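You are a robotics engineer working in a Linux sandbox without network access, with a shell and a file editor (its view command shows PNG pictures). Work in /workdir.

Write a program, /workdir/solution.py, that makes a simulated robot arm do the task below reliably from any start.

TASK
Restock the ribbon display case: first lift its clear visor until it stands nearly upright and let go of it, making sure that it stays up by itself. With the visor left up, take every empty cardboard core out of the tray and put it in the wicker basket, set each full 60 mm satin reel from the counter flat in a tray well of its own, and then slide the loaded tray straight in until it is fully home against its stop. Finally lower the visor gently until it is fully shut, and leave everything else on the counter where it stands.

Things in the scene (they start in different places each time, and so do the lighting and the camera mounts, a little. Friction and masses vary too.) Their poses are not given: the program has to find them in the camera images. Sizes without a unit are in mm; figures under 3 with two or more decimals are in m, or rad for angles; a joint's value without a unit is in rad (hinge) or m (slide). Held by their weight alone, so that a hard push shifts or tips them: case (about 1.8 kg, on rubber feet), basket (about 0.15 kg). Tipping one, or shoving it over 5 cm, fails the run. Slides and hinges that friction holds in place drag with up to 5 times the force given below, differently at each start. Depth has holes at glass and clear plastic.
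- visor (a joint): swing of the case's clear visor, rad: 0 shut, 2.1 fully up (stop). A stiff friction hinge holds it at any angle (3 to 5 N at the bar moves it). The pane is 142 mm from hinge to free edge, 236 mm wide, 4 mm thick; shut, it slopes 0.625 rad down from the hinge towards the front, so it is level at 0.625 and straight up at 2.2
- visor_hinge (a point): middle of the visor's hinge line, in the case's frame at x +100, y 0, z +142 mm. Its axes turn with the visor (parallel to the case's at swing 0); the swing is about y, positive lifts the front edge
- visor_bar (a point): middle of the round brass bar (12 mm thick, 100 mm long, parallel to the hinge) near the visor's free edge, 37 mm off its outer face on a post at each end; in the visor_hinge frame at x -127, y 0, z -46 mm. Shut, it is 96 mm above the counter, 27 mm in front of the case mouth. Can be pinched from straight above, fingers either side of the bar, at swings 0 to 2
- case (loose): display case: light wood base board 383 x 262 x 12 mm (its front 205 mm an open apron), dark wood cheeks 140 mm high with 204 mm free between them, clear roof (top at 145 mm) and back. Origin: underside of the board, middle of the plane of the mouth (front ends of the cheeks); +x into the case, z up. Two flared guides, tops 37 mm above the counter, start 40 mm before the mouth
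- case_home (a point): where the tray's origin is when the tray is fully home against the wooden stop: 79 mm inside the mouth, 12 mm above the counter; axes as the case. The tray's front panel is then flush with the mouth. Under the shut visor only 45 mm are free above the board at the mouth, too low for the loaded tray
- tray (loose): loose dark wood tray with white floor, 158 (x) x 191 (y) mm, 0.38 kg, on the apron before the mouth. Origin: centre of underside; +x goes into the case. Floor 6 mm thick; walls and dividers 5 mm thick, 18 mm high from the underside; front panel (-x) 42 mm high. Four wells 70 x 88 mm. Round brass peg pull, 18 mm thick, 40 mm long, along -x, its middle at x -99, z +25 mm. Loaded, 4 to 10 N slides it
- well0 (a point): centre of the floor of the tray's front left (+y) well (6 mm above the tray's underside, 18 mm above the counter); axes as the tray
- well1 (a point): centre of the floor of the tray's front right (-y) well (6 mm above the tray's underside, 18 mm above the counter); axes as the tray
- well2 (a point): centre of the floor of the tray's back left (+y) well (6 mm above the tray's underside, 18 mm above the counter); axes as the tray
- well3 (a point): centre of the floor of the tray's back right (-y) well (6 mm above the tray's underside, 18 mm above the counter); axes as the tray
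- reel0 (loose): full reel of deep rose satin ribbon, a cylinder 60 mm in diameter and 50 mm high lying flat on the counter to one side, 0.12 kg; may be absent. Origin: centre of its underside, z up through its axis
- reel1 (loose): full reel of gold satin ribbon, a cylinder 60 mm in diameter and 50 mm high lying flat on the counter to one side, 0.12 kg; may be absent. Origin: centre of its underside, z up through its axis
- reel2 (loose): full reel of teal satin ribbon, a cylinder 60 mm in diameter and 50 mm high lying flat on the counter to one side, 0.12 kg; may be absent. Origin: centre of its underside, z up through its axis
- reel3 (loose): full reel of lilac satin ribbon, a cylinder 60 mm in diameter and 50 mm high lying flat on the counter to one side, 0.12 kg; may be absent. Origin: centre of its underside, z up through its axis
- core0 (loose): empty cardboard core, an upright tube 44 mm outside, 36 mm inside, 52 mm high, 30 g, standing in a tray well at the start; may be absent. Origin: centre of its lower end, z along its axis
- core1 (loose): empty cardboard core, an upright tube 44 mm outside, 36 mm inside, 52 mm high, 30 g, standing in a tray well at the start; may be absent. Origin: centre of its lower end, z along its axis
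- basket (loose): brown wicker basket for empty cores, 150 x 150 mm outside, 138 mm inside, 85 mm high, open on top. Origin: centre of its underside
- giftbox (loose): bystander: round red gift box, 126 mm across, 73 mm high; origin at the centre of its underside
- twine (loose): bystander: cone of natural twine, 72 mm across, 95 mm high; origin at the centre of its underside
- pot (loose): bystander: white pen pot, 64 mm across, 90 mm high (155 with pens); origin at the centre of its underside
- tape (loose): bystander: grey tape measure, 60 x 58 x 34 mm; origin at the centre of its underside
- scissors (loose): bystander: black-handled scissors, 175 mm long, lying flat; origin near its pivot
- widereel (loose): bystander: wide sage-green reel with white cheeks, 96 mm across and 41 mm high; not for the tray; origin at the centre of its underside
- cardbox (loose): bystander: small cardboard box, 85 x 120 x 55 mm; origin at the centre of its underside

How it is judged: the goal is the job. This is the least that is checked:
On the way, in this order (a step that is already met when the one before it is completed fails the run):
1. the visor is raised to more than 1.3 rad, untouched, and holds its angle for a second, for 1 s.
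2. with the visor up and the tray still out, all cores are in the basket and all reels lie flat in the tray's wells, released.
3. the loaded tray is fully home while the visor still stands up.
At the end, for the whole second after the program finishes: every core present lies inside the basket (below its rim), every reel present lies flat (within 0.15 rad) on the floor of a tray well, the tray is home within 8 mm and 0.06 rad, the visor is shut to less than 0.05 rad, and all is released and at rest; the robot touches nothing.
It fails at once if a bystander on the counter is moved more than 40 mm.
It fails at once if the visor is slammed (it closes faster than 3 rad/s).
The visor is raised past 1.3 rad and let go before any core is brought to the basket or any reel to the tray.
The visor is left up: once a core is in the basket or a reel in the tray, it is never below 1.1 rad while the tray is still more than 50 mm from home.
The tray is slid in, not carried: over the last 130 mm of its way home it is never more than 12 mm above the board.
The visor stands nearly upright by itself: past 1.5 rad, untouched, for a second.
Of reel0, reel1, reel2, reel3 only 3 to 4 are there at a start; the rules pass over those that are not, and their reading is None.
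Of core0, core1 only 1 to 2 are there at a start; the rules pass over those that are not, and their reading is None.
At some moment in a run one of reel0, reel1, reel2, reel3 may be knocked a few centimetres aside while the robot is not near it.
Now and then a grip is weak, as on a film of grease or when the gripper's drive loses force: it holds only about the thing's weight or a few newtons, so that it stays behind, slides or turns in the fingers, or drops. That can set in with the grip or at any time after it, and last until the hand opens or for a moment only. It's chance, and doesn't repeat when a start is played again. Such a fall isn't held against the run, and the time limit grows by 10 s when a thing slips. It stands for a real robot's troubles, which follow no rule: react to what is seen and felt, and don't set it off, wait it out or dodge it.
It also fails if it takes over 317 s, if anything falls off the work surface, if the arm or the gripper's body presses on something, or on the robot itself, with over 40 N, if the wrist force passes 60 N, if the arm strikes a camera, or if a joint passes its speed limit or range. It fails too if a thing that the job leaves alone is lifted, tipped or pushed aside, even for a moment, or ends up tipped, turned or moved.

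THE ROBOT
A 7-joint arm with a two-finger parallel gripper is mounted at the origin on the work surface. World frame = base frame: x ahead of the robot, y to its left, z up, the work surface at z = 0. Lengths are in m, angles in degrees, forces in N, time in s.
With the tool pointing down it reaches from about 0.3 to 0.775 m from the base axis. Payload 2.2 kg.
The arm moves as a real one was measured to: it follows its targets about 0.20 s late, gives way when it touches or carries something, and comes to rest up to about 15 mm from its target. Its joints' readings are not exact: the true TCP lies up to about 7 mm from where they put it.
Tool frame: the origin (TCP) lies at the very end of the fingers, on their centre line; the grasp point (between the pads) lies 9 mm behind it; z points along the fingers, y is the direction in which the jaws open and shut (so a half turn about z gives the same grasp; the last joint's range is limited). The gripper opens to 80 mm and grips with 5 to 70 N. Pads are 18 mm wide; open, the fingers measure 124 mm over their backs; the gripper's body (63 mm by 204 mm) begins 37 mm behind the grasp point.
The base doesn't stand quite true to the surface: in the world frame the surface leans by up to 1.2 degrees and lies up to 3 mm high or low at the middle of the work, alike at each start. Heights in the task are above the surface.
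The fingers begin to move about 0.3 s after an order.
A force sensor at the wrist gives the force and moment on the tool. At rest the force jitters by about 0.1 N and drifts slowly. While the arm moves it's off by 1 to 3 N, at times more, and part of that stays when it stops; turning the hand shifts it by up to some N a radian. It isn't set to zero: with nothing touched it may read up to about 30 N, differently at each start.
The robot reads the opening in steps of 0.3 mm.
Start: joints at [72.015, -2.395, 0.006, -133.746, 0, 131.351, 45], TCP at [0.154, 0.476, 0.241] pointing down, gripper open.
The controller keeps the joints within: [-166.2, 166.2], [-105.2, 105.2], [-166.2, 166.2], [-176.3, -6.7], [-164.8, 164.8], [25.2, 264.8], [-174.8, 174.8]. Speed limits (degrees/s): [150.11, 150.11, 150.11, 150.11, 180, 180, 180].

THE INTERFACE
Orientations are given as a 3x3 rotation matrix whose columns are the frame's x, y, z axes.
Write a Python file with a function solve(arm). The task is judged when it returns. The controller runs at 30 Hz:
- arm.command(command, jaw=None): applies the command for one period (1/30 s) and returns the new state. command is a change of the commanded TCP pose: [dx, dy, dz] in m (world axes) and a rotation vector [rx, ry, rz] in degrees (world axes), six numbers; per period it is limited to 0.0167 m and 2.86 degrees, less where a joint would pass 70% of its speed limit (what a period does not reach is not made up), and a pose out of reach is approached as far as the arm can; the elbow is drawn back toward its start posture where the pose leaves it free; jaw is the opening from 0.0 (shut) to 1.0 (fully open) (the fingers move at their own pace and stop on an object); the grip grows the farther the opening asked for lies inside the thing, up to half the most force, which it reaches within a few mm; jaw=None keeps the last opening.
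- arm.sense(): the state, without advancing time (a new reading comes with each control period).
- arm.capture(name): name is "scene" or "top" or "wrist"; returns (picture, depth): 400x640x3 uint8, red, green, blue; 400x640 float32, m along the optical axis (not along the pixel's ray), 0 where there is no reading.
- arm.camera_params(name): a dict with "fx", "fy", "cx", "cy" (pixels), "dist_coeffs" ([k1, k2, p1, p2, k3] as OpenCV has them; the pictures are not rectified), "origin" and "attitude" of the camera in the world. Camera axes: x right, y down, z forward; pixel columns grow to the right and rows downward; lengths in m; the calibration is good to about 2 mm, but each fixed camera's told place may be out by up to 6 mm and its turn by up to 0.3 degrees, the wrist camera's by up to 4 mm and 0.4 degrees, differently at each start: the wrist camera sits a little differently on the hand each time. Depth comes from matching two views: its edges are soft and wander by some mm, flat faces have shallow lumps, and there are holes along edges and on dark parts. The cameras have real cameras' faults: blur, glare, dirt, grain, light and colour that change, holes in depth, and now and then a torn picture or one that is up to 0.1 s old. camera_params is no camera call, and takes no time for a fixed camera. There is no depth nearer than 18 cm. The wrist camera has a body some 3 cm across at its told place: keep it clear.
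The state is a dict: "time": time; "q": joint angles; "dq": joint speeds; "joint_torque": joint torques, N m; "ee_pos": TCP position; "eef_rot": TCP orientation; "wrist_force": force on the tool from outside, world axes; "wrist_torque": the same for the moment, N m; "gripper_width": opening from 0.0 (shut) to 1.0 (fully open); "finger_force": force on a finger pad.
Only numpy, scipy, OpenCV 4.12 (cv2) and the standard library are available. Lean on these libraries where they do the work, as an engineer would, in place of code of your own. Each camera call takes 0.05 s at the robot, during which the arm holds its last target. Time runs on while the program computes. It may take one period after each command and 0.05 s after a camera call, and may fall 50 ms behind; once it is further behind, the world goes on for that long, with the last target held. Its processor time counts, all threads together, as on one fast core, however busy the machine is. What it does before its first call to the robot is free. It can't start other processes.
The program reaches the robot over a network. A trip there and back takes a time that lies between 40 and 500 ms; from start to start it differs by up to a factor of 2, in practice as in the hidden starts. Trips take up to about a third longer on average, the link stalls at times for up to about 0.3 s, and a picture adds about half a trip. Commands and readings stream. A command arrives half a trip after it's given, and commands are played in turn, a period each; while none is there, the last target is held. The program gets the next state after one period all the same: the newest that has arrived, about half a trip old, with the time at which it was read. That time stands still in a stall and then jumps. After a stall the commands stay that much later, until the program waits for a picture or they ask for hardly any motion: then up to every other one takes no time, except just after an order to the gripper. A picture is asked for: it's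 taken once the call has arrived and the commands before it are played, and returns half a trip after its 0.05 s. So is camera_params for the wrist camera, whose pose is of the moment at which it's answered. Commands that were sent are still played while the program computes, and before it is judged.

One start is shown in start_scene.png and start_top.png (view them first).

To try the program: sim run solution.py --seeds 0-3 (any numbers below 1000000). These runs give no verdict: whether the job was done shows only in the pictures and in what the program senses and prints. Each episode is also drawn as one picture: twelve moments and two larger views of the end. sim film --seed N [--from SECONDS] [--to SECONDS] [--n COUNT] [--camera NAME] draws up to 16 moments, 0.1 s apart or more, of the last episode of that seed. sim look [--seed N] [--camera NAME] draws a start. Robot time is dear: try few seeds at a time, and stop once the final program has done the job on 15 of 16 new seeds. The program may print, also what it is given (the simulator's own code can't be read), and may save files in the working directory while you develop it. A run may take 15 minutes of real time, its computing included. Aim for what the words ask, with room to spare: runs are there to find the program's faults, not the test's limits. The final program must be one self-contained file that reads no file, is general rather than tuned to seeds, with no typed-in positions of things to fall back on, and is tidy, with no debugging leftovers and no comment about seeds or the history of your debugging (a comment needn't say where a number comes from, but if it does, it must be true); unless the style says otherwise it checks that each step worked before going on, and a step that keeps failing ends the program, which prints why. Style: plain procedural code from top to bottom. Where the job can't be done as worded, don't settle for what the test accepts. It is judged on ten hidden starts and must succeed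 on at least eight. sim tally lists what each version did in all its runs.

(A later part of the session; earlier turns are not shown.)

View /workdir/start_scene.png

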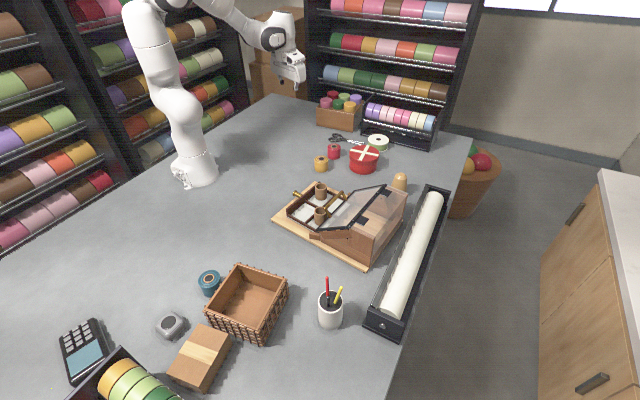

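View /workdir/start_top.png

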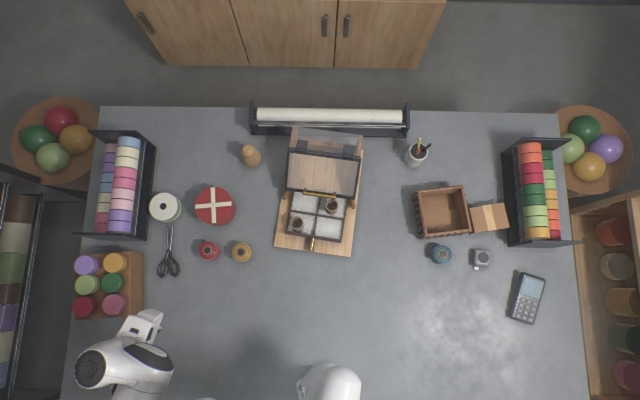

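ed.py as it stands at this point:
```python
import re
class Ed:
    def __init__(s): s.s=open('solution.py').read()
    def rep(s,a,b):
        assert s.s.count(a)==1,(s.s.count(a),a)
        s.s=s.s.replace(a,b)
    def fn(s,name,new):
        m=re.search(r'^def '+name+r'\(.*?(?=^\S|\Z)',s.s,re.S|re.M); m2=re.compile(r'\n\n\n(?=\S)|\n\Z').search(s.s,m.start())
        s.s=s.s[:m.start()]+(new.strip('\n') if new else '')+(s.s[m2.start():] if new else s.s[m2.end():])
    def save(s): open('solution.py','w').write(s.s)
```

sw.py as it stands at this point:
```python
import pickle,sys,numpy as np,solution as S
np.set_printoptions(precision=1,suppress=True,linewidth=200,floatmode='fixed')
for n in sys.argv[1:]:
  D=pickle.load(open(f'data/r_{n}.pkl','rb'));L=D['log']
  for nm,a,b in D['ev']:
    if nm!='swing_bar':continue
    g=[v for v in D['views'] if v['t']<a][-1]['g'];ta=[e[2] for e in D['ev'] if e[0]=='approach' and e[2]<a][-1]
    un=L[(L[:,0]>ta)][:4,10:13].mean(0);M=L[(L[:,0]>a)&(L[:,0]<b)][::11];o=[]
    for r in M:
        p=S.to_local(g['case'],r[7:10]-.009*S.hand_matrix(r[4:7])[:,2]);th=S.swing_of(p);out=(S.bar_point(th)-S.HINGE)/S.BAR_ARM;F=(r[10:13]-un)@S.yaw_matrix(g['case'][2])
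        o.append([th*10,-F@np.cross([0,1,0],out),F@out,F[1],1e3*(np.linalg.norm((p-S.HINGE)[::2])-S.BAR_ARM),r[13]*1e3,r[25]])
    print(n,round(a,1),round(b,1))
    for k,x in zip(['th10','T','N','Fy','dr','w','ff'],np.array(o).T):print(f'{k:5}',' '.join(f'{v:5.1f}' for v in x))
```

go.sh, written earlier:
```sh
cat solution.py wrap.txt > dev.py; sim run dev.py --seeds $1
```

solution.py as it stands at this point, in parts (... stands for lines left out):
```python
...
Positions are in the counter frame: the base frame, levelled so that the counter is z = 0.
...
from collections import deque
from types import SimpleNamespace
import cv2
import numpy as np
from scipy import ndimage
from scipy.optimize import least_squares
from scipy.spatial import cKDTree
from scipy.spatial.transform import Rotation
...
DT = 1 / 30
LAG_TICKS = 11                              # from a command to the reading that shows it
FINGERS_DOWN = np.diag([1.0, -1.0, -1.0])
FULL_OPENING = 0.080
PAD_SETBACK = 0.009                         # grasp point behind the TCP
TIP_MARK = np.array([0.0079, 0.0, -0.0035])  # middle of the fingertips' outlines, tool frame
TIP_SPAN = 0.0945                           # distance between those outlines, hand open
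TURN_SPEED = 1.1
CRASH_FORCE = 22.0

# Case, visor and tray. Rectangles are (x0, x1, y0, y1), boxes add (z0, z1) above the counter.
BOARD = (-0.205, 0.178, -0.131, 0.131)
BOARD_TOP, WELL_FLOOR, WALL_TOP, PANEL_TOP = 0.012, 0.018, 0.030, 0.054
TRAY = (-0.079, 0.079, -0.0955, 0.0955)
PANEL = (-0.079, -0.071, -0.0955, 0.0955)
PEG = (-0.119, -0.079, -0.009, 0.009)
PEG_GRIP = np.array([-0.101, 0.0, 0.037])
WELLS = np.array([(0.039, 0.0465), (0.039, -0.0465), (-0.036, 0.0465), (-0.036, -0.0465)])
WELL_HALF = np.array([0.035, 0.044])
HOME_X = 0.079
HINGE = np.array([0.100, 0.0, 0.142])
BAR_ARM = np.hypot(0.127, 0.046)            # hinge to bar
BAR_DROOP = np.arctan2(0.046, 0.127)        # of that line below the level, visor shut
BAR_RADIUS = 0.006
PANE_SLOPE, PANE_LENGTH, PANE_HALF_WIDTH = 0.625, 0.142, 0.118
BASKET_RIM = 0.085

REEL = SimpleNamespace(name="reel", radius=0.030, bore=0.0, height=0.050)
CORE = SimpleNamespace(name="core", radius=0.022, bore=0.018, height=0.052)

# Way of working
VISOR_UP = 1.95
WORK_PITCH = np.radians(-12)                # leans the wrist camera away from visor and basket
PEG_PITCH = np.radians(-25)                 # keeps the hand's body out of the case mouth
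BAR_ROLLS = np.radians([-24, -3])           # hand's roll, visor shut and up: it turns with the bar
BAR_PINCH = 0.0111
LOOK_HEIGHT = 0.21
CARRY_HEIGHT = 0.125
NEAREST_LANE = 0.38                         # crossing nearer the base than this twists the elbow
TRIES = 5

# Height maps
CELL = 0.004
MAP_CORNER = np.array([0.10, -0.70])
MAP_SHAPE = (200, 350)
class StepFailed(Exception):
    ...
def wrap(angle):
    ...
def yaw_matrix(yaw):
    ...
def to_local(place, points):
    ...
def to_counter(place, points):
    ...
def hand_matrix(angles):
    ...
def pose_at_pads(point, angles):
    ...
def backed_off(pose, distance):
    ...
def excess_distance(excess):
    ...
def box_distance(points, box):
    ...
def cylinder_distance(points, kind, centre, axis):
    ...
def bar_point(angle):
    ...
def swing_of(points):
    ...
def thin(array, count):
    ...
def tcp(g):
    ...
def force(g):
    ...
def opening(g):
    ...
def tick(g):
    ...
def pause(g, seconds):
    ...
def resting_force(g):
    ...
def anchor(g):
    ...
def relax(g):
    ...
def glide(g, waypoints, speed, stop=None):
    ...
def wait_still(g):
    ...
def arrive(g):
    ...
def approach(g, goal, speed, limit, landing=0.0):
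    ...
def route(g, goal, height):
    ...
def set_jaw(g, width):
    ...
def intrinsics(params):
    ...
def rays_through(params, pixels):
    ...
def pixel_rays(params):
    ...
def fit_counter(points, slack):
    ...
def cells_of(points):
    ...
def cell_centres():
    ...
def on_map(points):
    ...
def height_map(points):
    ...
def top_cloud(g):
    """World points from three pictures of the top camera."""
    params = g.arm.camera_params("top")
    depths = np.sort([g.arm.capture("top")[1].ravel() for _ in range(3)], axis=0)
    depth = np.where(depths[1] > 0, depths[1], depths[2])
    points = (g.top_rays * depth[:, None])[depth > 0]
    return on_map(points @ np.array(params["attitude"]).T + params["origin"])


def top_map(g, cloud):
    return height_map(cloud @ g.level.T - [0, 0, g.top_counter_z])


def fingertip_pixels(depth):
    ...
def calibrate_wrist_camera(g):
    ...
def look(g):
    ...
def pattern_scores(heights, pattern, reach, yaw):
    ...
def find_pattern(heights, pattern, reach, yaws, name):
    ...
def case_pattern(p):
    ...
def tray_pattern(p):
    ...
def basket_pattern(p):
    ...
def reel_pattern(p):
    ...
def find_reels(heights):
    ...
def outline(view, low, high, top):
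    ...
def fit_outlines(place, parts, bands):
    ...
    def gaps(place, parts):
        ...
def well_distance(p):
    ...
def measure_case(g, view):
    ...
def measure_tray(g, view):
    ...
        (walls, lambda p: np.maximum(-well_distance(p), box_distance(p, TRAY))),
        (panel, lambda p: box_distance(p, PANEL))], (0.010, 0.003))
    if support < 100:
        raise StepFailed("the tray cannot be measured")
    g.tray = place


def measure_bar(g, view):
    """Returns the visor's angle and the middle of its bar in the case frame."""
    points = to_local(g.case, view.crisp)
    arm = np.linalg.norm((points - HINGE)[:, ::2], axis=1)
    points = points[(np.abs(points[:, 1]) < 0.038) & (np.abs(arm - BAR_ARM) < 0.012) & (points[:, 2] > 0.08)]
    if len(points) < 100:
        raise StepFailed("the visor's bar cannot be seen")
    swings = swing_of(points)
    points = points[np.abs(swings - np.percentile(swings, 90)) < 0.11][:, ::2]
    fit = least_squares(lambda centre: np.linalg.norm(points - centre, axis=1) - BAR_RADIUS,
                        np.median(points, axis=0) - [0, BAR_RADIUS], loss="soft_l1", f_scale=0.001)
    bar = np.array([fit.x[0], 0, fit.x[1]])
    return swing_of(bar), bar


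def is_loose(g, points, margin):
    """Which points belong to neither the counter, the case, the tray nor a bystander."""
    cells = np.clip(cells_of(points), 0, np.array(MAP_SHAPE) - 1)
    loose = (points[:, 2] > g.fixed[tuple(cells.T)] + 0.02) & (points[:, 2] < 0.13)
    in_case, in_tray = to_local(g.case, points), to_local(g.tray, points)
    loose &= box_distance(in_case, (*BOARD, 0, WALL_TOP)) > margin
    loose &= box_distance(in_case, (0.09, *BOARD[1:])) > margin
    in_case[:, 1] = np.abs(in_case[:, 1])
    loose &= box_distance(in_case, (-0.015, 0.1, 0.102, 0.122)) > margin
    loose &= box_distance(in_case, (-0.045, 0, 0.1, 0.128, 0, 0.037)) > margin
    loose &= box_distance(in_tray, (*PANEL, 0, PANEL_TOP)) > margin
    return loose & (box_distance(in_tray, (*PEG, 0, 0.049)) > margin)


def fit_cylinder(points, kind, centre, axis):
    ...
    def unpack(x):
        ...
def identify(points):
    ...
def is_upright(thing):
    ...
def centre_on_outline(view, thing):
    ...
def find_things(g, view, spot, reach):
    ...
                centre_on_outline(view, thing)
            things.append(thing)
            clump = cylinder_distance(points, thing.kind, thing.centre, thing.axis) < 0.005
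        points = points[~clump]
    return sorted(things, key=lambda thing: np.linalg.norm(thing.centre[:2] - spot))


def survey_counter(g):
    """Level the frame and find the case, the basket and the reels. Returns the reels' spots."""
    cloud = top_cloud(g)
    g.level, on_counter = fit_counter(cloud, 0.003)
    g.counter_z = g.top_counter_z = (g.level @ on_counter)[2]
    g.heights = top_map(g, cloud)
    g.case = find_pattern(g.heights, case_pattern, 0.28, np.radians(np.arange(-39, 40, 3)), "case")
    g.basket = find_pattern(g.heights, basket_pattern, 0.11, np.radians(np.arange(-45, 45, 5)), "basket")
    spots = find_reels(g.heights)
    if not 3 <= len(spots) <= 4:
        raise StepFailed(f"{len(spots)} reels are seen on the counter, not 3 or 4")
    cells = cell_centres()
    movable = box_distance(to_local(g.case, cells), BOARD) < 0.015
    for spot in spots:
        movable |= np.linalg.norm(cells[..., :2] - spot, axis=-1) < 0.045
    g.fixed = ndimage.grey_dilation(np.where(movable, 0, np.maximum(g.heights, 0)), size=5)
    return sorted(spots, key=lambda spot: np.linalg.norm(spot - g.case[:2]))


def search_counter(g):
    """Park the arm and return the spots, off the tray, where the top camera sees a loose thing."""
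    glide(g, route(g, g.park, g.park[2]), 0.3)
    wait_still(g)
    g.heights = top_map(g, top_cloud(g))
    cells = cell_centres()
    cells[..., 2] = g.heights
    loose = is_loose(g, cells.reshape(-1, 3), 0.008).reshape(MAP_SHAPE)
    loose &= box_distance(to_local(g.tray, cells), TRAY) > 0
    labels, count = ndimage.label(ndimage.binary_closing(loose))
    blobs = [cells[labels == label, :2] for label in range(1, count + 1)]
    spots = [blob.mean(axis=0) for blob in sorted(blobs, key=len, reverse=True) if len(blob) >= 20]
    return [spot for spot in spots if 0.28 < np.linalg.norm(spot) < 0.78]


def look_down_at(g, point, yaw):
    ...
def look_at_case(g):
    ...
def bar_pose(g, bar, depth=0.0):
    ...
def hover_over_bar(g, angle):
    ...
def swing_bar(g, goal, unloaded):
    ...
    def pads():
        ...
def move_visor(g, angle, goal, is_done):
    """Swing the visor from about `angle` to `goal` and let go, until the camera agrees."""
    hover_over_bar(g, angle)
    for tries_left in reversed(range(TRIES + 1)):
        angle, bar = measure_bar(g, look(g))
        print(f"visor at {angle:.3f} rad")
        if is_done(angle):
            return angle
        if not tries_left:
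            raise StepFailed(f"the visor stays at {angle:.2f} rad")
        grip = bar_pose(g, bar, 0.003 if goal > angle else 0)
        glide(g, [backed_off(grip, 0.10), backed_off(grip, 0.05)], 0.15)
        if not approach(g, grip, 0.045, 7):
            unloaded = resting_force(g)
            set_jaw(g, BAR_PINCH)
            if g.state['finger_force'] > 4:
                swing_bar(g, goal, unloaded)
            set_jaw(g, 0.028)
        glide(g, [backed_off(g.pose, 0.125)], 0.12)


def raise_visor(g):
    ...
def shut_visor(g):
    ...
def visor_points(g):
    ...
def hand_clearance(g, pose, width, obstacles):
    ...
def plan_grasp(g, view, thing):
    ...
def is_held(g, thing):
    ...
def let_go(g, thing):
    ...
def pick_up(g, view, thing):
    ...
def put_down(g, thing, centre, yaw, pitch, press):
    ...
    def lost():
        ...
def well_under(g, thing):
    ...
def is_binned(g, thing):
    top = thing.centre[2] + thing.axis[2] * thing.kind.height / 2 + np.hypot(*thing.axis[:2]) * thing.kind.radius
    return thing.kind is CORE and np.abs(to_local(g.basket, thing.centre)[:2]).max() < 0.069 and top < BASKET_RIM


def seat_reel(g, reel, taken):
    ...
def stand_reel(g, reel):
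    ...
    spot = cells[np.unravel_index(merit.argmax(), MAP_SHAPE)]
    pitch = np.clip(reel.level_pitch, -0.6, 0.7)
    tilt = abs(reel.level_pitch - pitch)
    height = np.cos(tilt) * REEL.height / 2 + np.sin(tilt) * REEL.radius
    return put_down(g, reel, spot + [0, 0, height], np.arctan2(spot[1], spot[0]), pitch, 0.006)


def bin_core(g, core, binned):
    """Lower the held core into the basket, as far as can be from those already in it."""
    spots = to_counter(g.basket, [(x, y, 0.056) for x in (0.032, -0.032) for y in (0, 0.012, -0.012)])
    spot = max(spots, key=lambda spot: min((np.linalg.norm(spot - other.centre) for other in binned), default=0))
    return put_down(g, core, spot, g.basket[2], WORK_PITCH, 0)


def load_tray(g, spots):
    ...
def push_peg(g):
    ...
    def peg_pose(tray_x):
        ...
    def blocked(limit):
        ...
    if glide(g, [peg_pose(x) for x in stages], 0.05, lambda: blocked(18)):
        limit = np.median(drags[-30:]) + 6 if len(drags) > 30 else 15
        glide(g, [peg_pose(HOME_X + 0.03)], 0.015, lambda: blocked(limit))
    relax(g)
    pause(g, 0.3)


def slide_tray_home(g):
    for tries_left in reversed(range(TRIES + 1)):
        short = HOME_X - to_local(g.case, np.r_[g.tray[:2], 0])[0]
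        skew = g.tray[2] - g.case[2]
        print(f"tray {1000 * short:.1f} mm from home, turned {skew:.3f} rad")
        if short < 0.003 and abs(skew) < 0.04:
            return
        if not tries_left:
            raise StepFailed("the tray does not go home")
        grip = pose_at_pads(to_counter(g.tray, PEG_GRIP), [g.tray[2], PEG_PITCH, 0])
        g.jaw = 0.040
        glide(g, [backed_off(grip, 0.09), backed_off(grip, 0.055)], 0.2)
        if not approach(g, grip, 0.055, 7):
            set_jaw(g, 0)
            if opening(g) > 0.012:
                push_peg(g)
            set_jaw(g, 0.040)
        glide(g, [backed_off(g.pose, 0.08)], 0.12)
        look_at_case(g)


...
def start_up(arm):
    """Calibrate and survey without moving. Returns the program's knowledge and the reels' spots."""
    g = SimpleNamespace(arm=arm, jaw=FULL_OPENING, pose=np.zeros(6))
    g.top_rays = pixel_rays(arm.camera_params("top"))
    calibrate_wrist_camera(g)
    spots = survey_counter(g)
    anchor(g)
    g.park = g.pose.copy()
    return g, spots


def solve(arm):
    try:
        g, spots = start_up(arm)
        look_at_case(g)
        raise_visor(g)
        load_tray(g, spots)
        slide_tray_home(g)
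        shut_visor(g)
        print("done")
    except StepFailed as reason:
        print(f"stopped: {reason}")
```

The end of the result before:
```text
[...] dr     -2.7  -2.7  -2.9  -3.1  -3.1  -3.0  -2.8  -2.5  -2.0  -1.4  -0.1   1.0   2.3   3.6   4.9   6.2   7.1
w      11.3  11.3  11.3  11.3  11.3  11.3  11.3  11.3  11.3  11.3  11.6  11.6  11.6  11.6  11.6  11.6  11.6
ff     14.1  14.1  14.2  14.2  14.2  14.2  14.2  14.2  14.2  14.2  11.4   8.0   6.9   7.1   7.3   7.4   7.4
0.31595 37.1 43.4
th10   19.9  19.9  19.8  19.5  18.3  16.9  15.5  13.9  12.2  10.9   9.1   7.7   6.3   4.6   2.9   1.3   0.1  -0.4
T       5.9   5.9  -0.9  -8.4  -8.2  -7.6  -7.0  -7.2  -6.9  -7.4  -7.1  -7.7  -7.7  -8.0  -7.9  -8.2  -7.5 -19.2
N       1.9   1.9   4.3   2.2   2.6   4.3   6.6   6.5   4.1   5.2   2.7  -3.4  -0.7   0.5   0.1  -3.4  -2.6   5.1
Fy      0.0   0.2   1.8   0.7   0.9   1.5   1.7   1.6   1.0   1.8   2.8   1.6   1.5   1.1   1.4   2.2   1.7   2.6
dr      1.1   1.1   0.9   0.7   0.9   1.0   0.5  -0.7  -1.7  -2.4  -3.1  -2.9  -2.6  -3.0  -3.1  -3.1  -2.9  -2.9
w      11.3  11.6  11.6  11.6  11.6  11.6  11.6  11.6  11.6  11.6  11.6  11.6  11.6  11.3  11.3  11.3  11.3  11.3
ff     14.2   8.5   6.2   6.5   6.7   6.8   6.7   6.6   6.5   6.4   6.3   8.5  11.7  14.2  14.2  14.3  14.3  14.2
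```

```bash
cd /workdir; python3 - <<'E'
from ed import Ed
e=Ed()
e.rep("BAR_PINCH = 0.0111\n","")
e.rep("TURN_SPEED = 1.1","PAD_STIFFNESS = 23000                       # grip per m of opening ordered inside a thing\nPAD_PLAY = 0.0003\nTURN_SPEED = 1.1")
e.fn('swing_bar','''
def pinch_opening(grip):
    """The opening to order for a grip of about `grip` newtons on the bar."""
    return 2 * BAR_RADIUS - PAD_PLAY - grip / PAD_STIFFNESS


def swing_bar(g, goal, unloaded):
    """Lead the gripped bar round the hinge to `goal`, or until a stop or a lost grip ends it.

    The bar turns between the pads, and their friction adds to a drag that can shift the case,
    so the grip is no harder than the load needs. Along the line to the hinge the hand yields,
    except that it bears down a little over the top of the arc, which steadies the case.
    """
    def pads():
        return to_local(g.case, tcp(g) - PAD_SETBACK * hand_matrix(g.pose[3:])[:, 2])

    angle = swing_of(pads())
    sense = np.sign(goal - angle)
    give = np.linalg.norm((pads() - HINGE)[::2]) - BAR_ARM
    drags, ticks_empty = [], 0
    for count in range(round(14 / DT)):
        actual = swing_of(pads())
        outward = (bar_point(actual) - HINGE) / BAR_ARM
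        load = (force(g) - unloaded) @ yaw_matrix(g.case[2])
        drag = -sense * load @ np.cross([0, 1, 0], outward)
        left = sense * (goal - actual)
        if left > 0.25 and count > 20:
            drags.append(drag)
        usual = np.median(drags[-20:]) if drags else 12
        ticks_empty = ticks_empty + 1 if g.state["finger_force"] < 0.5 else 0
        if left < 0.02 or ticks_empty > 6 or drag > 32 or (left < 0.2 and drag > usual + 5):
            break
        g.jaw = pinch_opening(np.interp(actual, [0.7, 1.1], [max(14, 1.4 * usual), 5]))
        bearing_down = np.interp(actual, [1.1, 1.6], [0, 0.6 * usual])
        give = np.clip(give + 0.002 * DT * (load @ outward - bearing_down), -0.03, 0.03)
        angle += sense * DT * min(0.4, 0.03 * (count + 1), 0.06 + 0.9 * left)
        g.pose = bar_pose(g, bar_point(angle) + give * outward)
        tick(g)
    relax(g)
    pause(g, 0.3)
    relax(g)
''')
e.rep("set_jaw(g, BAR_PINCH)","set_jaw(g, pinch_opening(16))")
e.rep("if g.state['finger_force'] > 4:",'if g.state["finger_force"] > 1:')
e.rep("        grip = bar_pose(g, bar, 0.003 if goal > angle else 0)","        # On the way up the bar rolls towards the fingertips, so it is gripped deep.\n        grip = bar_pose(g, bar, 0.006 if goal > angle else 0)")
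e.rep("BASKET_RIM = 0.085","BASKET_INSIDE = (-0.069, 0.069, -0.069, 0.069)\nBASKET_RIM = 0.085")
e.rep("- [0, 0, g.top_counter_z])","+ g.top_shift)")
e.fn('survey_counter','''
def survey_counter(g):
    """Level the frame and find the case, the basket and the reels. Returns the reels' spots."""
    cloud = top_cloud(g)
    g.level, on_counter = fit_counter(cloud, 0.003)
    g.counter_z = (g.level @ on_counter)[2]
    g.top_shift = np.array([0, 0, -g.counter_z])
    g.case = find_pattern(top_map(g, cloud), case_pattern, 0.28, np.radians(np.arange(-39, 40, 3)), "case")
    anchor(g)
    g.park = g.pose.copy()

    # The middle of the apron, seen by both cameras, ties the top camera to the hand.
    seen_from_top = to_counter(g.case, [-0.1, 0, 0])
    look_at_case(g)
    g.top_shift += to_counter(g.case, [-0.1, 0, 0]) - seen_from_top
    g.heights = top_map(g, cloud)

    g.basket = find_pattern(g.heights, basket_pattern, 0.11, np.radians(np.arange(-45, 45, 5)), "basket")
    spots = find_reels(g.heights)
    if not 3 <= len(spots) <= 4:
        raise StepFailed(f"{len(spots)} reels are seen on the counter, not 3 or 4")
    cells = cell_centres()
    movable = box_distance(to_local(g.case, cells), BOARD) < 0.015
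    for spot in spots:
        movable |= np.linalg.norm(cells[..., :2] - spot, axis=-1) < 0.045
    g.fixed = ndimage.grey_dilation(np.where(movable, 0, np.maximum(g.heights, 0)), size=5)
    return sorted(spots, key=lambda spot: np.linalg.norm(spot - g.case[:2]))
''')
e.fn('start_up','')
e.rep('''    try:
        g, spots = start_up(arm)
        look_at_case(g)
''','''    g = SimpleNamespace(arm=arm, jaw=FULL_OPENING, pose=np.zeros(6), binned=[])
    try:
        calibrate_wrist_camera(g)
        spots = survey_counter(g)
''')
e.rep("points = (g.top_rays * depth","points = (pixel_rays(params) * depth")
e.rep('''def measure_bar(''','''def measure_basket(g, view):
    walls = outline(view, 0.060, 0.075, BASKET_RIM)
    walls = walls[box_distance(to_local(g.basket, walls[:, 0]), BASKET_INSIDE) < 0.02]
    place, support = fit_outlines(
        g.basket, [(walls, lambda p: np.abs(box_distance(p, BASKET_INSIDE) - 0.003) - 0.003)], (0.02, 0.005))
    if support > 100:
        g.basket = place


def measure_bar(''')
e.rep('''    loose = (points[:, 2] > g.fixed[tuple(cells.T)] + 0.02) & (points[:, 2] < 0.13)
''','''    in_basket = box_distance(to_local(g.basket, points), BASKET_INSIDE) < -margin
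    loose = (points[:, 2] > np.where(in_basket, 0, g.fixed[tuple(cells.T)]) + 0.02) & (points[:, 2] < 0.13)
''')
e.rep('''TRAY) > 0
''','''TRAY) > 0
    loose &= box_distance(to_local(g.basket, cells), BASKET_INSIDE) > 0.01
''')
e.rep("the spots, off the tray, where the top camera sees a loose thing.","the spots, outside tray and basket, where a loose thing shows.")
e.rep("np.abs(to_local(g.basket, thing.centre)[:2]).max() < 0.069 and top < BASKET_RIM","top < BASKET_RIM and box_distance(to_local(g.basket, thing.centre), BASKET_INSIDE) < 0")
e.rep("def bin_core(g, core, binned):","def bin_core(g, core):")
e.rep("for other in binned), default","for other in g.binned), default")
e.fn('load_tray','''
def inspect_spot(g, spot):
    """Look at a spot on the counter. Returns the view and the things there that are out of place."""
    at_basket = box_distance(to_local(g.basket, np.r_[spot, 0]), BASKET_INSIDE) < 0
    spot = g.basket[:2] if at_basket else spot
    view = look_down_at(g, spot, np.arctan2(spot[1], spot[0]) / 3)
    if at_basket:
        measure_basket(g, view)
    things = find_things(g, view, spot, 0.11)
    if at_basket:
        g.binned = [thing for thing in things if is_binned(g, thing)]
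    return view, [thing for thing in things if not is_binned(g, thing) and well_under(g, thing) is None]


def move_thing(g, view, thing, taken):
    """Take a core to the basket or a reel to a well. Returns a spot to look at again, or None."""
    if not pick_up(g, view, thing):
        print(f"the grip on a {thing.kind.name} missed")
        return thing.centre[:2]
    if thing.kind is CORE:
        if bin_core(g, thing):
            return g.basket[:2] if inspect_spot(g, g.basket[:2])[1] else None
    elif -0.45 < thing.level_pitch < 0.06:
        if seat_reel(g, thing, taken):
            return None
    elif stand_reel(g, thing):
        return tcp(g)[:2]
    print(f"a {thing.kind.name} slipped from the fingers")
    return tcp(g)[:2]


def load_tray(g, spots):
    """Bin the cores and seat the reels. Each round looks at the tray, then moves one thing."""
    reel_count, core_count, searches = len(spots), 0, 0
    for _ in range(6 + 2 * TRIES):
        view = look_at_case(g)
        things = find_things(g, view, g.tray[:2], 0.15)
        taken = {well_under(g, thing) for thing in things} - {None}
        loose = [thing for thing in things if well_under(g, thing) is None]
        core_count = max(core_count, sum(thing.kind is CORE for thing in things))
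        print(f"{len(taken)} of {reel_count} reels seated, {len(g.binned)} of {core_count} cores in the basket")
        while not loose:
            if len(taken) >= reel_count and len(g.binned) >= core_count:
                return
            if not spots:
                if searches == 3:
                    raise StepFailed("a reel or core is missing and cannot be found")
                searches += 1
                spots = search_counter(g) + [g.basket[:2]]
            view, loose = inspect_spot(g, spots.pop(0))
        # A thing that lies on top of others goes first; otherwise the nearest.
        again = move_thing(g, view, max(loose, key=lambda thing: thing.centre[2] > 0.06), taken)
        if again is not None:
            spots.insert(0, again)
    raise StepFailed("the tray is still not loaded after many tries")
''')
e.rep('''        slide_tray_home(g)
''','''        slide_tray_home(g)
''')
e.rep('''def slide_tray_home(g):
''','''def slide_tray_home(g):
    look_at_case(g)
''')
e.save()
w=open('wrap.txt').read()
w=w.replace("_w('search_counter'","_w('measure_basket',lambda r,g,v:_f(g.basket))\n_w('search_counter'");open('wrap.txt','w').write(w)
E
time sh go.sh 2-4 > o.txt; cat o.txt; python3 sw.py $(grep -oP 'r_\K0\.\d+' o.txt)
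```

```text
seed 2: ran (138.25 s, 2.88 s of it while the program computed)
  peaks (forces smoothed over 0.04 s; joint_speed as a share of its limit): {'wrist_N': 20.64, 'joint_speed': 0.69}
  printed:
    [   5.8]    measure_tray case [ 621.8  -19.9 -176.2] tray-in-case [-78.8   5.6] -76 z 8.9
    [   9.2]    measure_bar [-26.4   0.   96.1] off [0.6 0.  0.2]
    [   9.2] visor at -0.001 rad
    [  12.7]    approach  [-0.2 -0.2  1.1] 2.5s
    [  19.9]    swing_bar [111.8  -1.1 268.8]
    [  22.9]    measure_bar [112.7   0.  276.8] off [0.  0.  0.3]
    [  22.9] visor at 2.012 rad
    [  24.3]    measure_bar [112.8   0.  276.9] off [0.  0.  0.4]
    [  27.7]    measure_tray case [ 622.7  -20.2 -175.1] tray-in-case [-78.8   5.7] -80 z 8.9
    [  27.7]    find_things core w1[-5.2 -0.8] z44 t0.01 c1.00 s1.00
    [  27.7] 0 of 3 reels seated, 0 of 1 cores in the basket
    [  27.7]    plan_grasp [-15. -12.] lp -12
    [  31.6]    approach  [ 0.2 -0.1  0.7] 2.4s
    [  40.6]    approach  [0.6 0.9 1.1] 3.6s
    [  44.2]    measure_basket [571.  365.6 118.1]
    [  44.2]    find_things core [600.9 372.2] z32 t0.01 c1.00 s0.99
    [  47.1]    measure_tray case [ 622.6  -19.6 -173.6] tray-in-case [-78.4   5.4] -80 z 8.9
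    [  47.1]    find_things none
    [  47.1] 0 of 3 reels seated, 1 of 1 cores in the basket
    [  50.0]    find_things reel [ 433.3 -280.8] z26 t0.01 c0.94 s0.97
    [  50.0]    plan_grasp [-15. -12.] lp -12
    [  53.9]    approach  [ 0.  -1.1  1.6] 2.6s
    [  60.7]    approach contact [ 0.2 -0.2  1.4] 2.3s
    [  64.2]    measure_tray case [ 623.   -19.2 -171.5] tray-in-case [-78.8   5.3] -82 z 8.9
    [  64.2]    find_things reel w1[ 1.3 -3.3] z44 t0.00 c1.00 s0.94
    [  64.2] 1 of 3 reels seated, 1 of 1 cores in the basket
    [  67.0]    find_things reel [439.7 277.7] z26 t0.00 c0.99 s0.96
    [  67.0]    plan_grasp [  0. -12.] lp -12
    [  70.6]    approach  [-0.5  0.9  1. ] 2.4s
    [  77.8]    approach contact [ 0.4 -0.1  1.4] 2.4s
    [  81.6]    measure_tray case [ 623.3  -19.3 -170.5] tray-in-case [-79.2   5.4] -83 z 8.9
    [  81.6]    find_things reel w0[ 0.6 -2.3] z44 t0.01 c0.99 s0.97 | reel w1[ 1.6 -3.4] z44 t0.01 c0.99 s0.97
    [  81.6] 2 of 3 reels seated, 1 of 1 cores in the basket
    [  84.8]    find_things reel [391.6 420.9] z26 t0.00 c1.00 s0.97
    [  84.8]    plan_grasp [-15. -12.] lp -12
    [  88.9]    approach  [0.  1.  1.4] 2.9s
    [  96.4]    approach contact [ 0.5 -0.3  1.1] 2.4s
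    [ 100.1]    measure_tray case [ 622.8  -19.3 -169.6] tray-in-case [-78.6   5.3] -83 z 8.9
    [ 100.1]    find_things reel w2[1.5 0.2] z44 t0.01 c1.00 s0.95 | reel w0[ 4.2 -2.7] z44 t0.00 c0.94 s0.97 | reel w1[ 3.9 -0.7] z44 t0.00 c0.97 s0.95
    [ 100.1] 3 of 3 reels seated, 1 of 1 cores in the basket
    [ 101.7]    measure_tray case [ 622.9  -18.7 -168.7] tray-in-case [-78.7   5. ] -85 z 8.9
    [ 101.7] tray 157.7 mm from home, turned -0.085 rad
    [ 106.4]    approach  [-0.4  0.5  1. ] 3.2s
    [ 117.6]    measure_tray case [ 623.   -19.6 -172.8] tray-in-case [81.2 -4.5] -2 z 8.9
    [ 117.6] tray -2.2 mm from home, turned -0.002 rad
    [ 121.5]    measure_bar [111.6   0.  276.9] off [0.  0.  0.3]
    [ 121.5] visor at 2.004 rad
    [ 126.1]    approach  [-1.9  0.2  0.7] 3.6s
    [ 133.4]    swing_bar [-21.3   2.4  82.4]
    [ 136.9]    measure_bar [-26.6   0.   96.1] off [0.4 0.  0.1]
    [ 136.9] visor at -0.000 rad
    [ 136.9] done
    /workdir/data/r_0.32745.pkl
seed 3: ran (169.35 s, 4.39 s of it while the program computed)
  peaks (forces smoothed over 0.04 s; joint_speed as a share of its limit): {'wrist_N': 17.86, 'joint_speed': 0.69}
  printed:
    [   5.7]    measure_tray case [615.1 -24.9   4.7] tray-in-case [-83.   -1.5] -58 z 10.5
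    [   9.2]    measure_bar [-25.9   0.   96. ] off [1.  0.  0.4]
    [   9.2] visor at -0.003 rad
    [  12.6]    approach  [-0.2 -0.4  1.2] 2.4s
    [  19.8]    swing_bar [107.5  -3.1 271.4]
    [  22.5]    measure_bar [106.9   0.  277.3] off [0.  0.  0.4]
    [  22.5] visor at 1.969 rad
    [  23.9]    measure_bar [106.8   0.  277.3] off [0.  0.  0.4]
    [  27.2]    measure_tray case [615.1 -24.3   8.1] tray-in-case [-83.1  -1.9] -63 z 10.5
    [  27.2]    find_things core w2[  7.9 -15.9] z45 t0.04 c1.00 s0.99 | core w1[ 0.1 -0.6] z45 t0.01 c1.00 s1.00
    [  27.2] 0 of 3 reels seated, 0 of 2 cores in the basket
    [  27.2]    plan_grasp [ -3. -12.] lp -12
    [  31.0]    approach  [0.7 0.  1.6] 2.4s
    [  39.0]    approach  [0.3 0.4 1.4] 3.2s
    [  42.4]    measure_basket [579.8 375.2  93.3]
    [  42.4]    find_things core [609.4 379.5] z32 t0.03 c1.00 s0.99
    [  45.3]    measure_tray case [615.6 -25.1   5.1] tray-in-case [-83.4  -1.4] -59 z 10.5
    [  45.3]    find_things core w1[ 0.1 -0.6] z45 t0.01 c1.00 s1.00
    [  45.3] 0 of 3 reels seated, 1 of 2 cores in the basket
    [  45.3]    plan_grasp [ -3. -12.] lp -12
    [  49.4]    approach  [0.2 0.1 1.5] 2.6s
    [  57.6]    approach  [0.4 0.4 1.4] 3.1s
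    [  60.8]    measure_basket [579.8 375.4  95.4]
    [  60.8]    find_things core [607.5 379.4] z32 t0.03 c1.00 s1.00 | core [549.  359.9] z32 t0.01 c1.00 s1.00
    [  63.7]    measure_tray case [615.6 -24.9   5. ] tray-in-case [-83.4  -1.4] -59 z 10.5
    [  63.7]    find_things none
    [  63.7] 0 of 3 reels seated, 2 of 2 cores in the basket
    [  66.6]    find_things reel [ 420.  -272.6] z26 t0.01 c0.94 s0.97
    [  66.6]    plan_grasp [ -3. -12.] lp -12
    [  70.6]    approach  [-0.3 -1.2  1.4] 2.7s
    [  77.3]    approach contact [ 0.2 -0.1  2.8] 2.3s
    [  80.6]    measure_tray case [615.2 -24.7   6.1] tray-in-case [-82.9  -1.4] -60 z 10.5
    [  80.6]    find_things reel w1[ 1.3 -0.9] z44 t0.01 c0.96 s0.95
    [  80.6] 1 of 3 reels seated, 2 of 2 cores in the basket
    [  83.8]    find_things reel [399.5 341.7] z26 t0.01 c0.92 s0.75
    [  83.8]    plan_grasp [ 27. -12.] lp -12
    [  87.8]    approach  [-0.6  0.7  1.3] 2.3s
    [  95.3]    approach contact [-0.6 -0.1 12. ] 2.2s
    [  99.0]    measure_tray case [615.3 -24.    7.8] tray-in-case [-83.   -1.6] -61 z 10.5
    [  99.0]    find_things reel w0[-5.2 -4.5] z50 t0.22 c1.00 s0.97 | reel w1[-1.1 -3.2] z44 t0.01 c1.00 s0.96
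    [  99.0] 1 of 3 reels seated, 2 of 2 cores in the basket
    [  99.0]    plan_grasp [-5.  0.] lp -13
    [ 103.3]    approach  [-1.   0.2  1.5] 2.7s
    [ 108.8]    approach contact [ 0.3 -0.3  2. ] 2.3s
    [ 112.2]    measure_tray case [614.8 -23.8   8.9] tray-in-case [-82.2  -1.5] -63 z 10.5
    [ 112.2]    find_things reel w0[ 1.2 -2.6] z44 t0.01 c1.00 s0.96 | reel w1[-1.  -3.3] z44 t0.01 c1.00 s0.96
    [ 112.2] 2 of 3 reels seated, 2 of 2 cores in the basket
    [ 115.8]    find_things reel [436.6 393.6] z26 t0.00 c0.99 s0.96
    [ 115.8]    plan_grasp [ -3. -12.] lp -12
    [ 119.6]    approach  [ 0.4  0.9 -1.4] 2.4s
    [ 127.1]    approach contact [ 0.6 -0.1  0.5] 2.4s
    [ 130.5]    measure_tray case [615.4 -23.7   6.9] tray-in-case [-82.6  -1.5] -60 z 10.5
    [ 130.5]    find_things reel w2[-3.8 -2.6] z44 t0.00 c1.00 s0.95 | reel w0[ 3.  -1.2] z44 t0.00 c1.00 s0.95 | reel w1[-1.3 -3.2] z44 t0.00 c0.99 s0.97
    [ 130.5] 3 of 3 reels seated, 2 of 2 cores in the basket
    [ 131.9]    measure_tray case [615.3 -23.9   9.7] tray-in-case [-82.4  -1.8] -64 z 10.5
    [ 131.9] tray 161.4 mm from home, turned -0.064 rad
    [ 138.9]    approach  [-0.3  0.1  1.5] 5.4s
    [ 150.2]    measure_tray case [615.  -24.9   4.2] tray-in-case [81.4 -5.5] 1 z 10.5
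    [ 150.2] tray -2.4 mm from home, turned 0.001 rad
    [ 154.4]    measure_bar [107.1   0.  277.2] off [0.  0.  0.3]
    [ 154.4] visor at 1.970 rad
    [ 157.7]    approach  [-0.2 -0.1  1.4] 2.3s
    [ 165.0]    swing_bar [-20.    2.8  83.7]
    [ 168.0]    measure_bar [-25.9   0.   95.7] off [0.9 0.  0.3]
    [ 168.0] visor at -0.005 rad
    [ 168.0] done
    /workdir/data/r_0.34050.pkl
seed 4: ran (202.91 s, 3.68 s of it while the program computed)
  peaks (forces smoothed over 0.04 s; joint_speed as a share of its limit): {'wrist_N': 18.93, 'joint_speed': 0.7}
  printed:
    [   6.0]    measure_tray case [ 633.8  -22.8 -173. ] tray-in-case [-78.2   0.6] -74 z 10.1
    [   9.3]    measure_bar [-25.9   0.   96.7] off [1.2 0.  0.4]
    [   9.3] visor at 0.002 rad
    [  13.0]    approach  [ 0.2 -0.2  1.7] 2.7s
    [  20.0]    swing_bar [107.4  -3.  273. ]
    [  23.1]    measure_bar [107.1   0.  278.1] off [0.1 0.  1.2]
    [  23.1] visor at 1.970 rad
    [  24.5]    measure_bar [107.1   0.  278.1] off [0.1 0.  1.2]
    [  27.9]    measure_tray case [ 633.8  -22.7 -171.8] tray-in-case [-78.2   0.4] -77 z 10.2
    [  27.9]    find_things core w2[ 2.7 -5.5] z45 t0.01 c1.00 s1.00 | core w1[-2.7  5.4] z45 t0.01 c1.00 s1.00
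    [  27.9] 0 of 3 reels seated, 0 of 2 cores in the basket
    [  27.9]    plan_grasp [-14. -12.] lp -12
    [  31.8]    approach  [ 0.2 -0.   1.6] 2.5s
    [  39.4]    approach  [0.4 0.3 1.5] 3.4s
    [  43.3]    measure_basket [ 575.8  349.1 -361.5]
    [  43.3]    find_things core [602.6 335.1] z32 t0.03 c1.00 s0.99
    [  45.9]    measure_tray case [ 633.9  -23.1 -174. ] tray-in-case [-78.2   0.6] -75 z 10.3
    [  45.9]    find_things core w1[-2.3  5.2] z45 t0.00 c1.00 s1.00
    [  45.9] 0 of 3 reels seated, 1 of 2 cores in the basket
    [  45.9]    plan_grasp [-14. -12.] lp -12
    [  49.9]    approach  [0.2 0.1 1.5] 2.5s
    [  58.0]    approach  [0.2 0.3 1.5] 3.2s
    [  61.7]    measure_basket [ 575.7  349.2 -363.5]
    [  61.7]    find_things core [555.3 366.6] z33 t0.03 c0.96 s0.99 | core [602.4 335.4] z32 t0.02 c1.00 s0.99
    [  64.4]    measure_tray case [ 633.8  -23.4 -175.9] tray-in-case [-78.3   0.8] -73 z 10.2
    [  64.4]    find_things none
    [  64.4] 0 of 3 reels seated, 2 of 2 cores in the basket
    [  67.3]    find_things reel [ 426.3 -277.2] z26 t0.00 c0.96 s0.96
    [  67.3]    plan_grasp [-14. -12.] lp -12
    [  71.2]    approach  [-0.2 -0.8  1.5] 2.7s
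    [  78.0]    approach contact [-3.   0.3 12.7] 2.3s
    [  81.9]    measure_tray case [ 633.3  -22.8 -177.8] tray-in-case [-77.6   0.5] -71 z 10.3
    [  81.9]    find_things reel w1[-3.3 -2.7] z44 t0.00 c0.97 s0.98
    [  81.9] 1 of 3 reels seated, 2 of 2 cores in the basket
    [  84.8]    find_things reel [434.  273.5] z26 t0.01 c0.99 s0.96
    [  84.8]    plan_grasp [-14. -12.] lp -12
    [  88.8]    approach  [-0.1  1.   1.3] 2.6s
    [  96.2]    approach contact [ 0.9 -0.2  2.8] 2.6s
    [  99.6]    measure_tray case [ 634.   -22.1 -170.3] tray-in-case [-78.3   0.6] -77 z 10.3
    [  99.6]    find_things reel w0[ 0.4 -2.2] z45 t0.01 c1.00 s0.97 | reel w1[-3.3 -2.7] z44 t0.01 c1.00 s0.96
    [  99.6] 2 of 3 reels seated, 2 of 2 cores in the basket
    [ 102.9]    find_things reel [412.3 378.6] z26 t0.00 c0.99 s0.96
    [ 102.9]    plan_grasp [-14. -12.] lp -12
    [ 106.8]    approach  [-0.1  0.7  1.4] 2.7s
    [ 114.5]    approach contact [ 1.8 -0.5 -3.6] 2.7s
    [ 118.3]    measure_tray case [ 633.7  -23.  -173.8] tray-in-case [-78.    0.6] -75 z 10.2
    [ 118.3]    find_things reel w1[-4.3  0.1] z44 t0.01 c1.00 s0.97 | reel w2[1.4 0.4] z44 t0.01 c1.00 s0.96 | reel w0[-0.1 -2.4] z44 t0.00 c1.00 s0.94
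    [ 118.3] 3 of 3 reels seated, 2 of 2 cores in the basket
    [ 119.8]    measure_tray case [ 633.6  -22.7 -174.8] tray-in-case [-77.9   0.7] -74 z 10.2
    [ 119.8] tray 156.9 mm from home, turned -0.074 rad
    [ 124.9]    approach  [1.4 1.2 0.3] 3.3s
    [ 134.7]    measure_tray case [ 636.9  -23.7 -173.6] tray-in-case [81.9 -5.1] -0 z 10.2
    [ 134.7] tray -2.9 mm from home, turned -0.000 rad
    [ 139.0]    measure_bar [107.3   0.  277.8] off [0.  0.  0.9]
    [ 139.0] visor at 1.972 rad
    [ 144.3]    approach  [-0.5  0.2  1.5] 4.3s
    [ 151.5]    swing_bar [-20.6   3.4  83.8]
    [ 155.3]    measure_bar [-33.2   0.  129.8] off [1.3 0.  0.1]
    [ 155.3] visor at 0.256 rad
    [ 160.0]    approach  [0.1 0.  1.6] 3.8s
    [ 163.8]    swing_bar [-21.5   0.8  88.2]
    [ 166.9]    measure_bar [-33.2   0.  130.6] off [1.4 0.  0.1]
    [ 166.9] visor at 0.262 rad
    [ 171.5]    approach  [0.1 0.1 1.5] 3.8s
    [ 175.3]    swing_bar [-21.6   1.   88.5]
    [ 178.4]    measure_bar [-33.1   0.  130.8] off [1.5 0.  0.1]
    [ 178.4] visor at 0.264 rad
    [ 183.0]    approach  [0.1 0.1 1.6] 3.8s
    [ 186.9]    swing_bar [-21.5   1.   88.5]
    [ 189.9]    measure_bar [-33.2   0.  130.9] off [1.4 0.  0.1]
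    [ 189.9] visor at 0.264 rad
    [ 194.6]    approach  [0.1 0.1 1.6] 3.8s
    [ 198.5]    swing_bar [-21.5   1.1  88.4]
    [ 201.5]    measure_bar [-33.2   0.  131. ] off [1.4 0.  0.1]
    [ 201.5] visor at 0.265 rad
    [ 201.5] stopped: the visor stays at 0.27 rad
    /workdir/data/r_0.31706.pkl
seed 2 drawn, picture: /workdir/pics/film_28_2.png
seed 3 drawn, picture: /workdir/pics/film_28_3.png
seed 4 drawn, picture: /workdir/pics/film_28_4.png
3 run
0.32745 13.7 19.9
th10   -0.6  -0.6  -0.6  -0.3   0.8   2.3   3.9   5.3   6.7   8.2   9.8  11.4  13.1  14.8  16.4  18.0  19.3
T      -4.6  -4.2   5.1   9.8   9.5   9.6   9.8   9.2  10.2   9.3  10.7   9.3   8.1   9.1   8.6   8.1   8.2
N       5.0   3.6   1.2   0.5   3.1  -0.1  -2.7  -0.2   2.3   1.2  -5.0  -1.6   0.1   0.9   2.1   3.9   4.3
Fy     -0.9  -0.8  -0.6   0.7  -0.5  -1.0  -1.0  -1.0  -1.5  -0.6  -0.4  -0.5  -1.1  -0.3  -0.7  -1.2  -1.2
dr     -0.5  -0.5  -0.8  -1.2  -2.1  -2.9  -3.8  -4.3  -4.6  -5.1  -4.9  -4.5  -3.7  -2.8  -1.7  -0.5   0.6
w      11.3  11.3  11.3  11.3  11.3  11.3  11.3  11.3  11.3  11.3  11.3  11.6  11.6  11.6  11.6  11.6  11.6
ff     15.7  15.8  16.4  16.3  14.4  14.5  14.5  14.5  14.5  14.5  14.5  10.6   7.5   6.8   6.8   6.8   6.7
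0.32745 127.0 133.4
th10   20.0  20.0  20.0  19.7  18.6  17.7  16.3  14.8  13.2  11.4   9.7   8.0   6.7   5.1   3.4   1.7   0.4  -0.4
T       7.2   6.9  -0.7  -7.9  -7.8  -7.5  -7.7  -7.3  -7.6  -7.4  -7.6  -7.2  -7.0  -8.3  -7.2  -7.0  -7.6 -20.2
N       2.7   2.7   4.4   4.3   4.5   7.1   8.4   8.5   9.0   8.2   3.6  -2.5  -2.1   0.0   0.6  -1.1  -2.6   3.9
Fy     -0.6  -0.7   0.1   0.2   0.6   0.7   0.7  -0.0  -0.1   0.4   0.3   0.7   1.1   0.8   1.3   1.0   1.9  -0.1
dr      0.3   0.3   0.1  -0.2  -0.0   0.1   0.2  -0.8  -1.6  -2.2  -2.6  -2.3  -1.6  -1.4  -1.1  -0.6  -0.2   0.1
w      11.3  11.6  11.6  11.6  11.6  11.6  11.6  11.6  11.6  11.6  11.6  11.6  11.6  11.6  11.3  11.3  11.3  11.3
ff     16.5  10.5   7.0   7.5   7.3   7.1   6.8   6.6   6.6   6.6   6.6   7.3  10.6  13.4  14.5  14.5  14.5  14.3
0.34050 13.6 19.8
th10   -0.5  -0.5  -0.5   0.1   1.4   2.9   4.4   5.8   7.2   8.8  10.6  12.2  13.9  15.5  17.1  18.5  19.4
T      -5.1  -5.7   4.3   8.6   8.4   8.9   9.4   8.0   8.4   8.5   8.7   7.0   8.0   8.1   7.7   7.1   7.0
N       4.1   4.2   0.9   0.6   1.1  -2.1  -0.5   1.1   2.5   1.1  -3.3   0.0   1.3   2.4   2.8   3.5   3.8
Fy      0.4   0.3  -0.3  -0.6  -1.3  -1.5  -2.0  -2.4  -2.4  -1.4  -1.6  -1.2  -1.5  -1.1  -1.1  -0.8  -1.2
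dr     -1.7  -1.7  -2.0  -2.3  -2.7  -3.0  -3.3  -3.3  -3.2  -2.8  -2.1  -1.4  -0.4   0.5   1.6   2.6   3.4
w      11.3  11.3  11.3  11.3  11.3  11.3  11.3  11.3  11.3  11.3  11.6  11.6  11.6  11.6  11.6  11.6  11.6
ff     16.2  16.2  17.0  15.7  14.3  14.4  14.3  14.3  14.4  14.4  11.5   8.1   6.8   7.0   7.1   7.2   7.2
0.34050 158.6 165.0
th10   19.7  19.7  19.7  18.9  17.5  16.0  14.4  12.8  11.6   9.9   8.3   7.1   5.5   3.9   2.4   1.1   0.1  -0.4
T       0.2   2.9  -5.8  -6.1  -6.8  -6.9  -6.5  -5.1  -5.8  -5.5  -5.7  -6.3  -6.7  -6.3  -6.8  -6.6  -6.3 -17.7
N       0.4   4.8   5.4   5.2   6.4   6.6   6.8   3.6   4.4   2.6  -2.2  -3.1  -0.6   0.2   0.2  -2.6  -3.0   3.7
Fy      0.3   0.4   0.1  -0.5   0.0  -0.2  -0.0  -0.4  -0.3  -0.5   0.2  -1.1  -0.3   0.1  -1.1   0.3   1.8   1.8
dr      1.1   0.9   0.5   0.4   0.7   0.4  -0.7  -1.6  -2.2  -2.8  -2.7  -2.3  -2.1  -2.2  -2.1  -2.0  -1.8  -1.7
w      11.3  11.6  11.6  11.6  11.6  11.6  11.6  11.6  11.6  11.6  11.6  11.6  11.6  11.3  11.3  11.3  11.3  11.3
ff     16.3   8.6   6.8   6.9   6.8   6.8   6.8   6.9   6.9   7.0   7.8  10.8  13.5  14.8  14.7  14.8  14.7  14.6
0.31706 14.0 20.0
th10   -0.4  -0.4  -0.4   0.5   2.1   3.7   5.2   6.4   7.9   9.7  11.3  12.9  14.5  16.0  17.5  18.7  19.6
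T      -4.2  -0.3   4.8   5.8   4.9   6.1   5.6   5.8   5.2   5.1   4.3   4.1   4.4   4.3   4.3   3.8   3.9
N       4.2   1.9   0.7   3.4   2.6  -1.6   0.5   0.8   2.0  -3.9  -2.3   0.9   1.4   2.7   2.5   3.3   3.4
Fy     -0.6  -0.5   0.4  -0.7  -0.8  -0.7  -0.9  -1.8  -1.0  -0.7  -0.9  -1.0  -1.7  -0.8  -1.0  -1.2  -1.2
dr     -1.7  -1.8  -2.1  -2.5  -2.9  -3.2  -3.3  -3.2  -2.9  -2.1  -1.2  -0.2   1.0   2.1   3.4   4.4   5.1
w      11.3  11.3  11.3  11.3  11.3  11.3  11.3  11.3  11.3  11.3  11.6  11.6  11.6  11.6  11.6  11.6  11.6
ff     16.2  16.8  17.0  14.5  14.3  14.4  14.3  14.3  14.3  13.3   9.9   6.7   6.5   6.5   6.5   6.5   6.5
0.31706 145.2 151.5
th10   19.7  19.7  19.8  19.2  18.0  16.9  15.4  13.7  12.0  10.3   8.6   7.2   5.8   4.2   2.5   1.0  -0.0
T       3.2   2.9  -2.5  -3.3  -3.2  -2.8  -2.7  -2.6  -2.3  -2.6  -2.4  -1.9  -2.8  -2.8  -2.8  -2.8  -4.0
N       0.6   1.4   5.0   5.2   4.0   5.3   4.7   5.5   4.2   2.9   0.4  -5.6  -2.3   0.1   0.2  -2.5  -2.2
Fy     -0.4  -0.4  -0.3  -1.3  -0.4  -1.5  -1.6  -1.5  -1.0  -0.9  -0.7   0.3   0.3   0.4   0.2   1.2   1.3
dr      2.3   2.2   1.8   1.5   0.9   0.1  -1.0  -2.1  -3.0  -3.6  -3.9  -3.3  -2.7  -2.2  -1.9  -1.6  -1.2
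w      11.3  11.6  11.6  11.6  11.6  11.6  11.6  11.6  11.6  11.6  11.6  11.6  11.6  11.3  11.3  11.3  11.3
ff     16.8   9.3   7.4   7.5   7.7   7.4   7.2   7.1   6.9   6.9   6.8   9.1  12.3  14.5  14.5  14.5  14.6
0.31706 160.9 163.8
th10    2.6   2.5   1.7   0.8   0.2  -0.0  -0.0  -0.1
T      -1.4  -1.9  -2.9  -3.1  -3.3 -10.3 -14.0 -16.8
N       3.3   2.8   2.3   0.1  -1.4   3.3   4.7   4.3
Fy      0.4  -0.9  -0.3  -0.0   0.4  -0.3  -1.3  -1.6
dr     -1.5  -1.4  -1.3  -1.3  -1.3  -1.4  -1.4  -1.4
w      11.3  11.3  11.3  11.3  11.3  11.3  11.3  11.3
ff     16.3  16.9  17.3  17.6  17.4  17.1  17.0  17.0
0.31706 172.4 175.3
th10    2.7   2.6   1.7   0.8   0.3  -0.0  -0.0  -0.0
T      -1.5  -2.1  -3.1  -2.9  -3.3 -10.1 -14.0 -17.0
N       2.6   2.7   3.1  -0.2  -0.9   3.5   4.8   4.4
Fy      0.5  -1.1  -0.3   0.6   0.3  -0.3  -1.1  -1.6
dr     -1.5  -1.4  -1.4  -1.4  -1.4  -1.5  -1.5  -1.5
w      11.3  11.3  11.3  11.3  11.3  11.3  11.3  11.3
ff     16.5  17.1  17.4  17.7  17.5  17.2  17.0  17.0
0.31706 184.0 186.9
th10    2.7   2.6   1.7   0.8   0.3  -0.0  -0.0  -0.0
T      -1.5  -2.3  -2.9  -3.2  -3.5  -9.9 -14.4 -17.0
N       3.4   2.8   2.0  -0.2  -1.1   3.2   4.7   4.4
Fy      0.3  -1.0   0.2   0.0   0.3  -0.5  -1.3  -1.6
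dr     -1.6  -1.4  -1.4  -1.4  -1.4  -1.6  -1.5  -1.5
w      11.3  11.3  11.3  11.3  11.3  11.3  11.3  11.3
ff     16.5  17.1  17.4  17.7  17.5  17.2  17.0  17.0
0.31706 195.5 198.5
th10    2.7   2.6   1.7   0.8   0.3  -0.0  -0.0  -0.0
T      -0.8  -2.1  -3.4  -3.0  -2.9 -10.4 -13.8 -16.5
N       1.5   2.6   3.4  -0.3  -1.1   3.8   4.6   4.1
Fy      1.1  -0.6   0.4   0.5   0.8  -0.2  -0.8  -1.0
dr     -1.5  -1.4  -1.4  -1.4  -1.4  -1.5  -1.5  -1.5
w      11.3  11.3  11.3  11.3  11.3  11.3  11.3  11.3
ff     16.5  17.1  17.4  17.7  17.5  17.2  17.0  17.0

real	3m50.473s
user	0m0.021s
sys	0m0.011s
```

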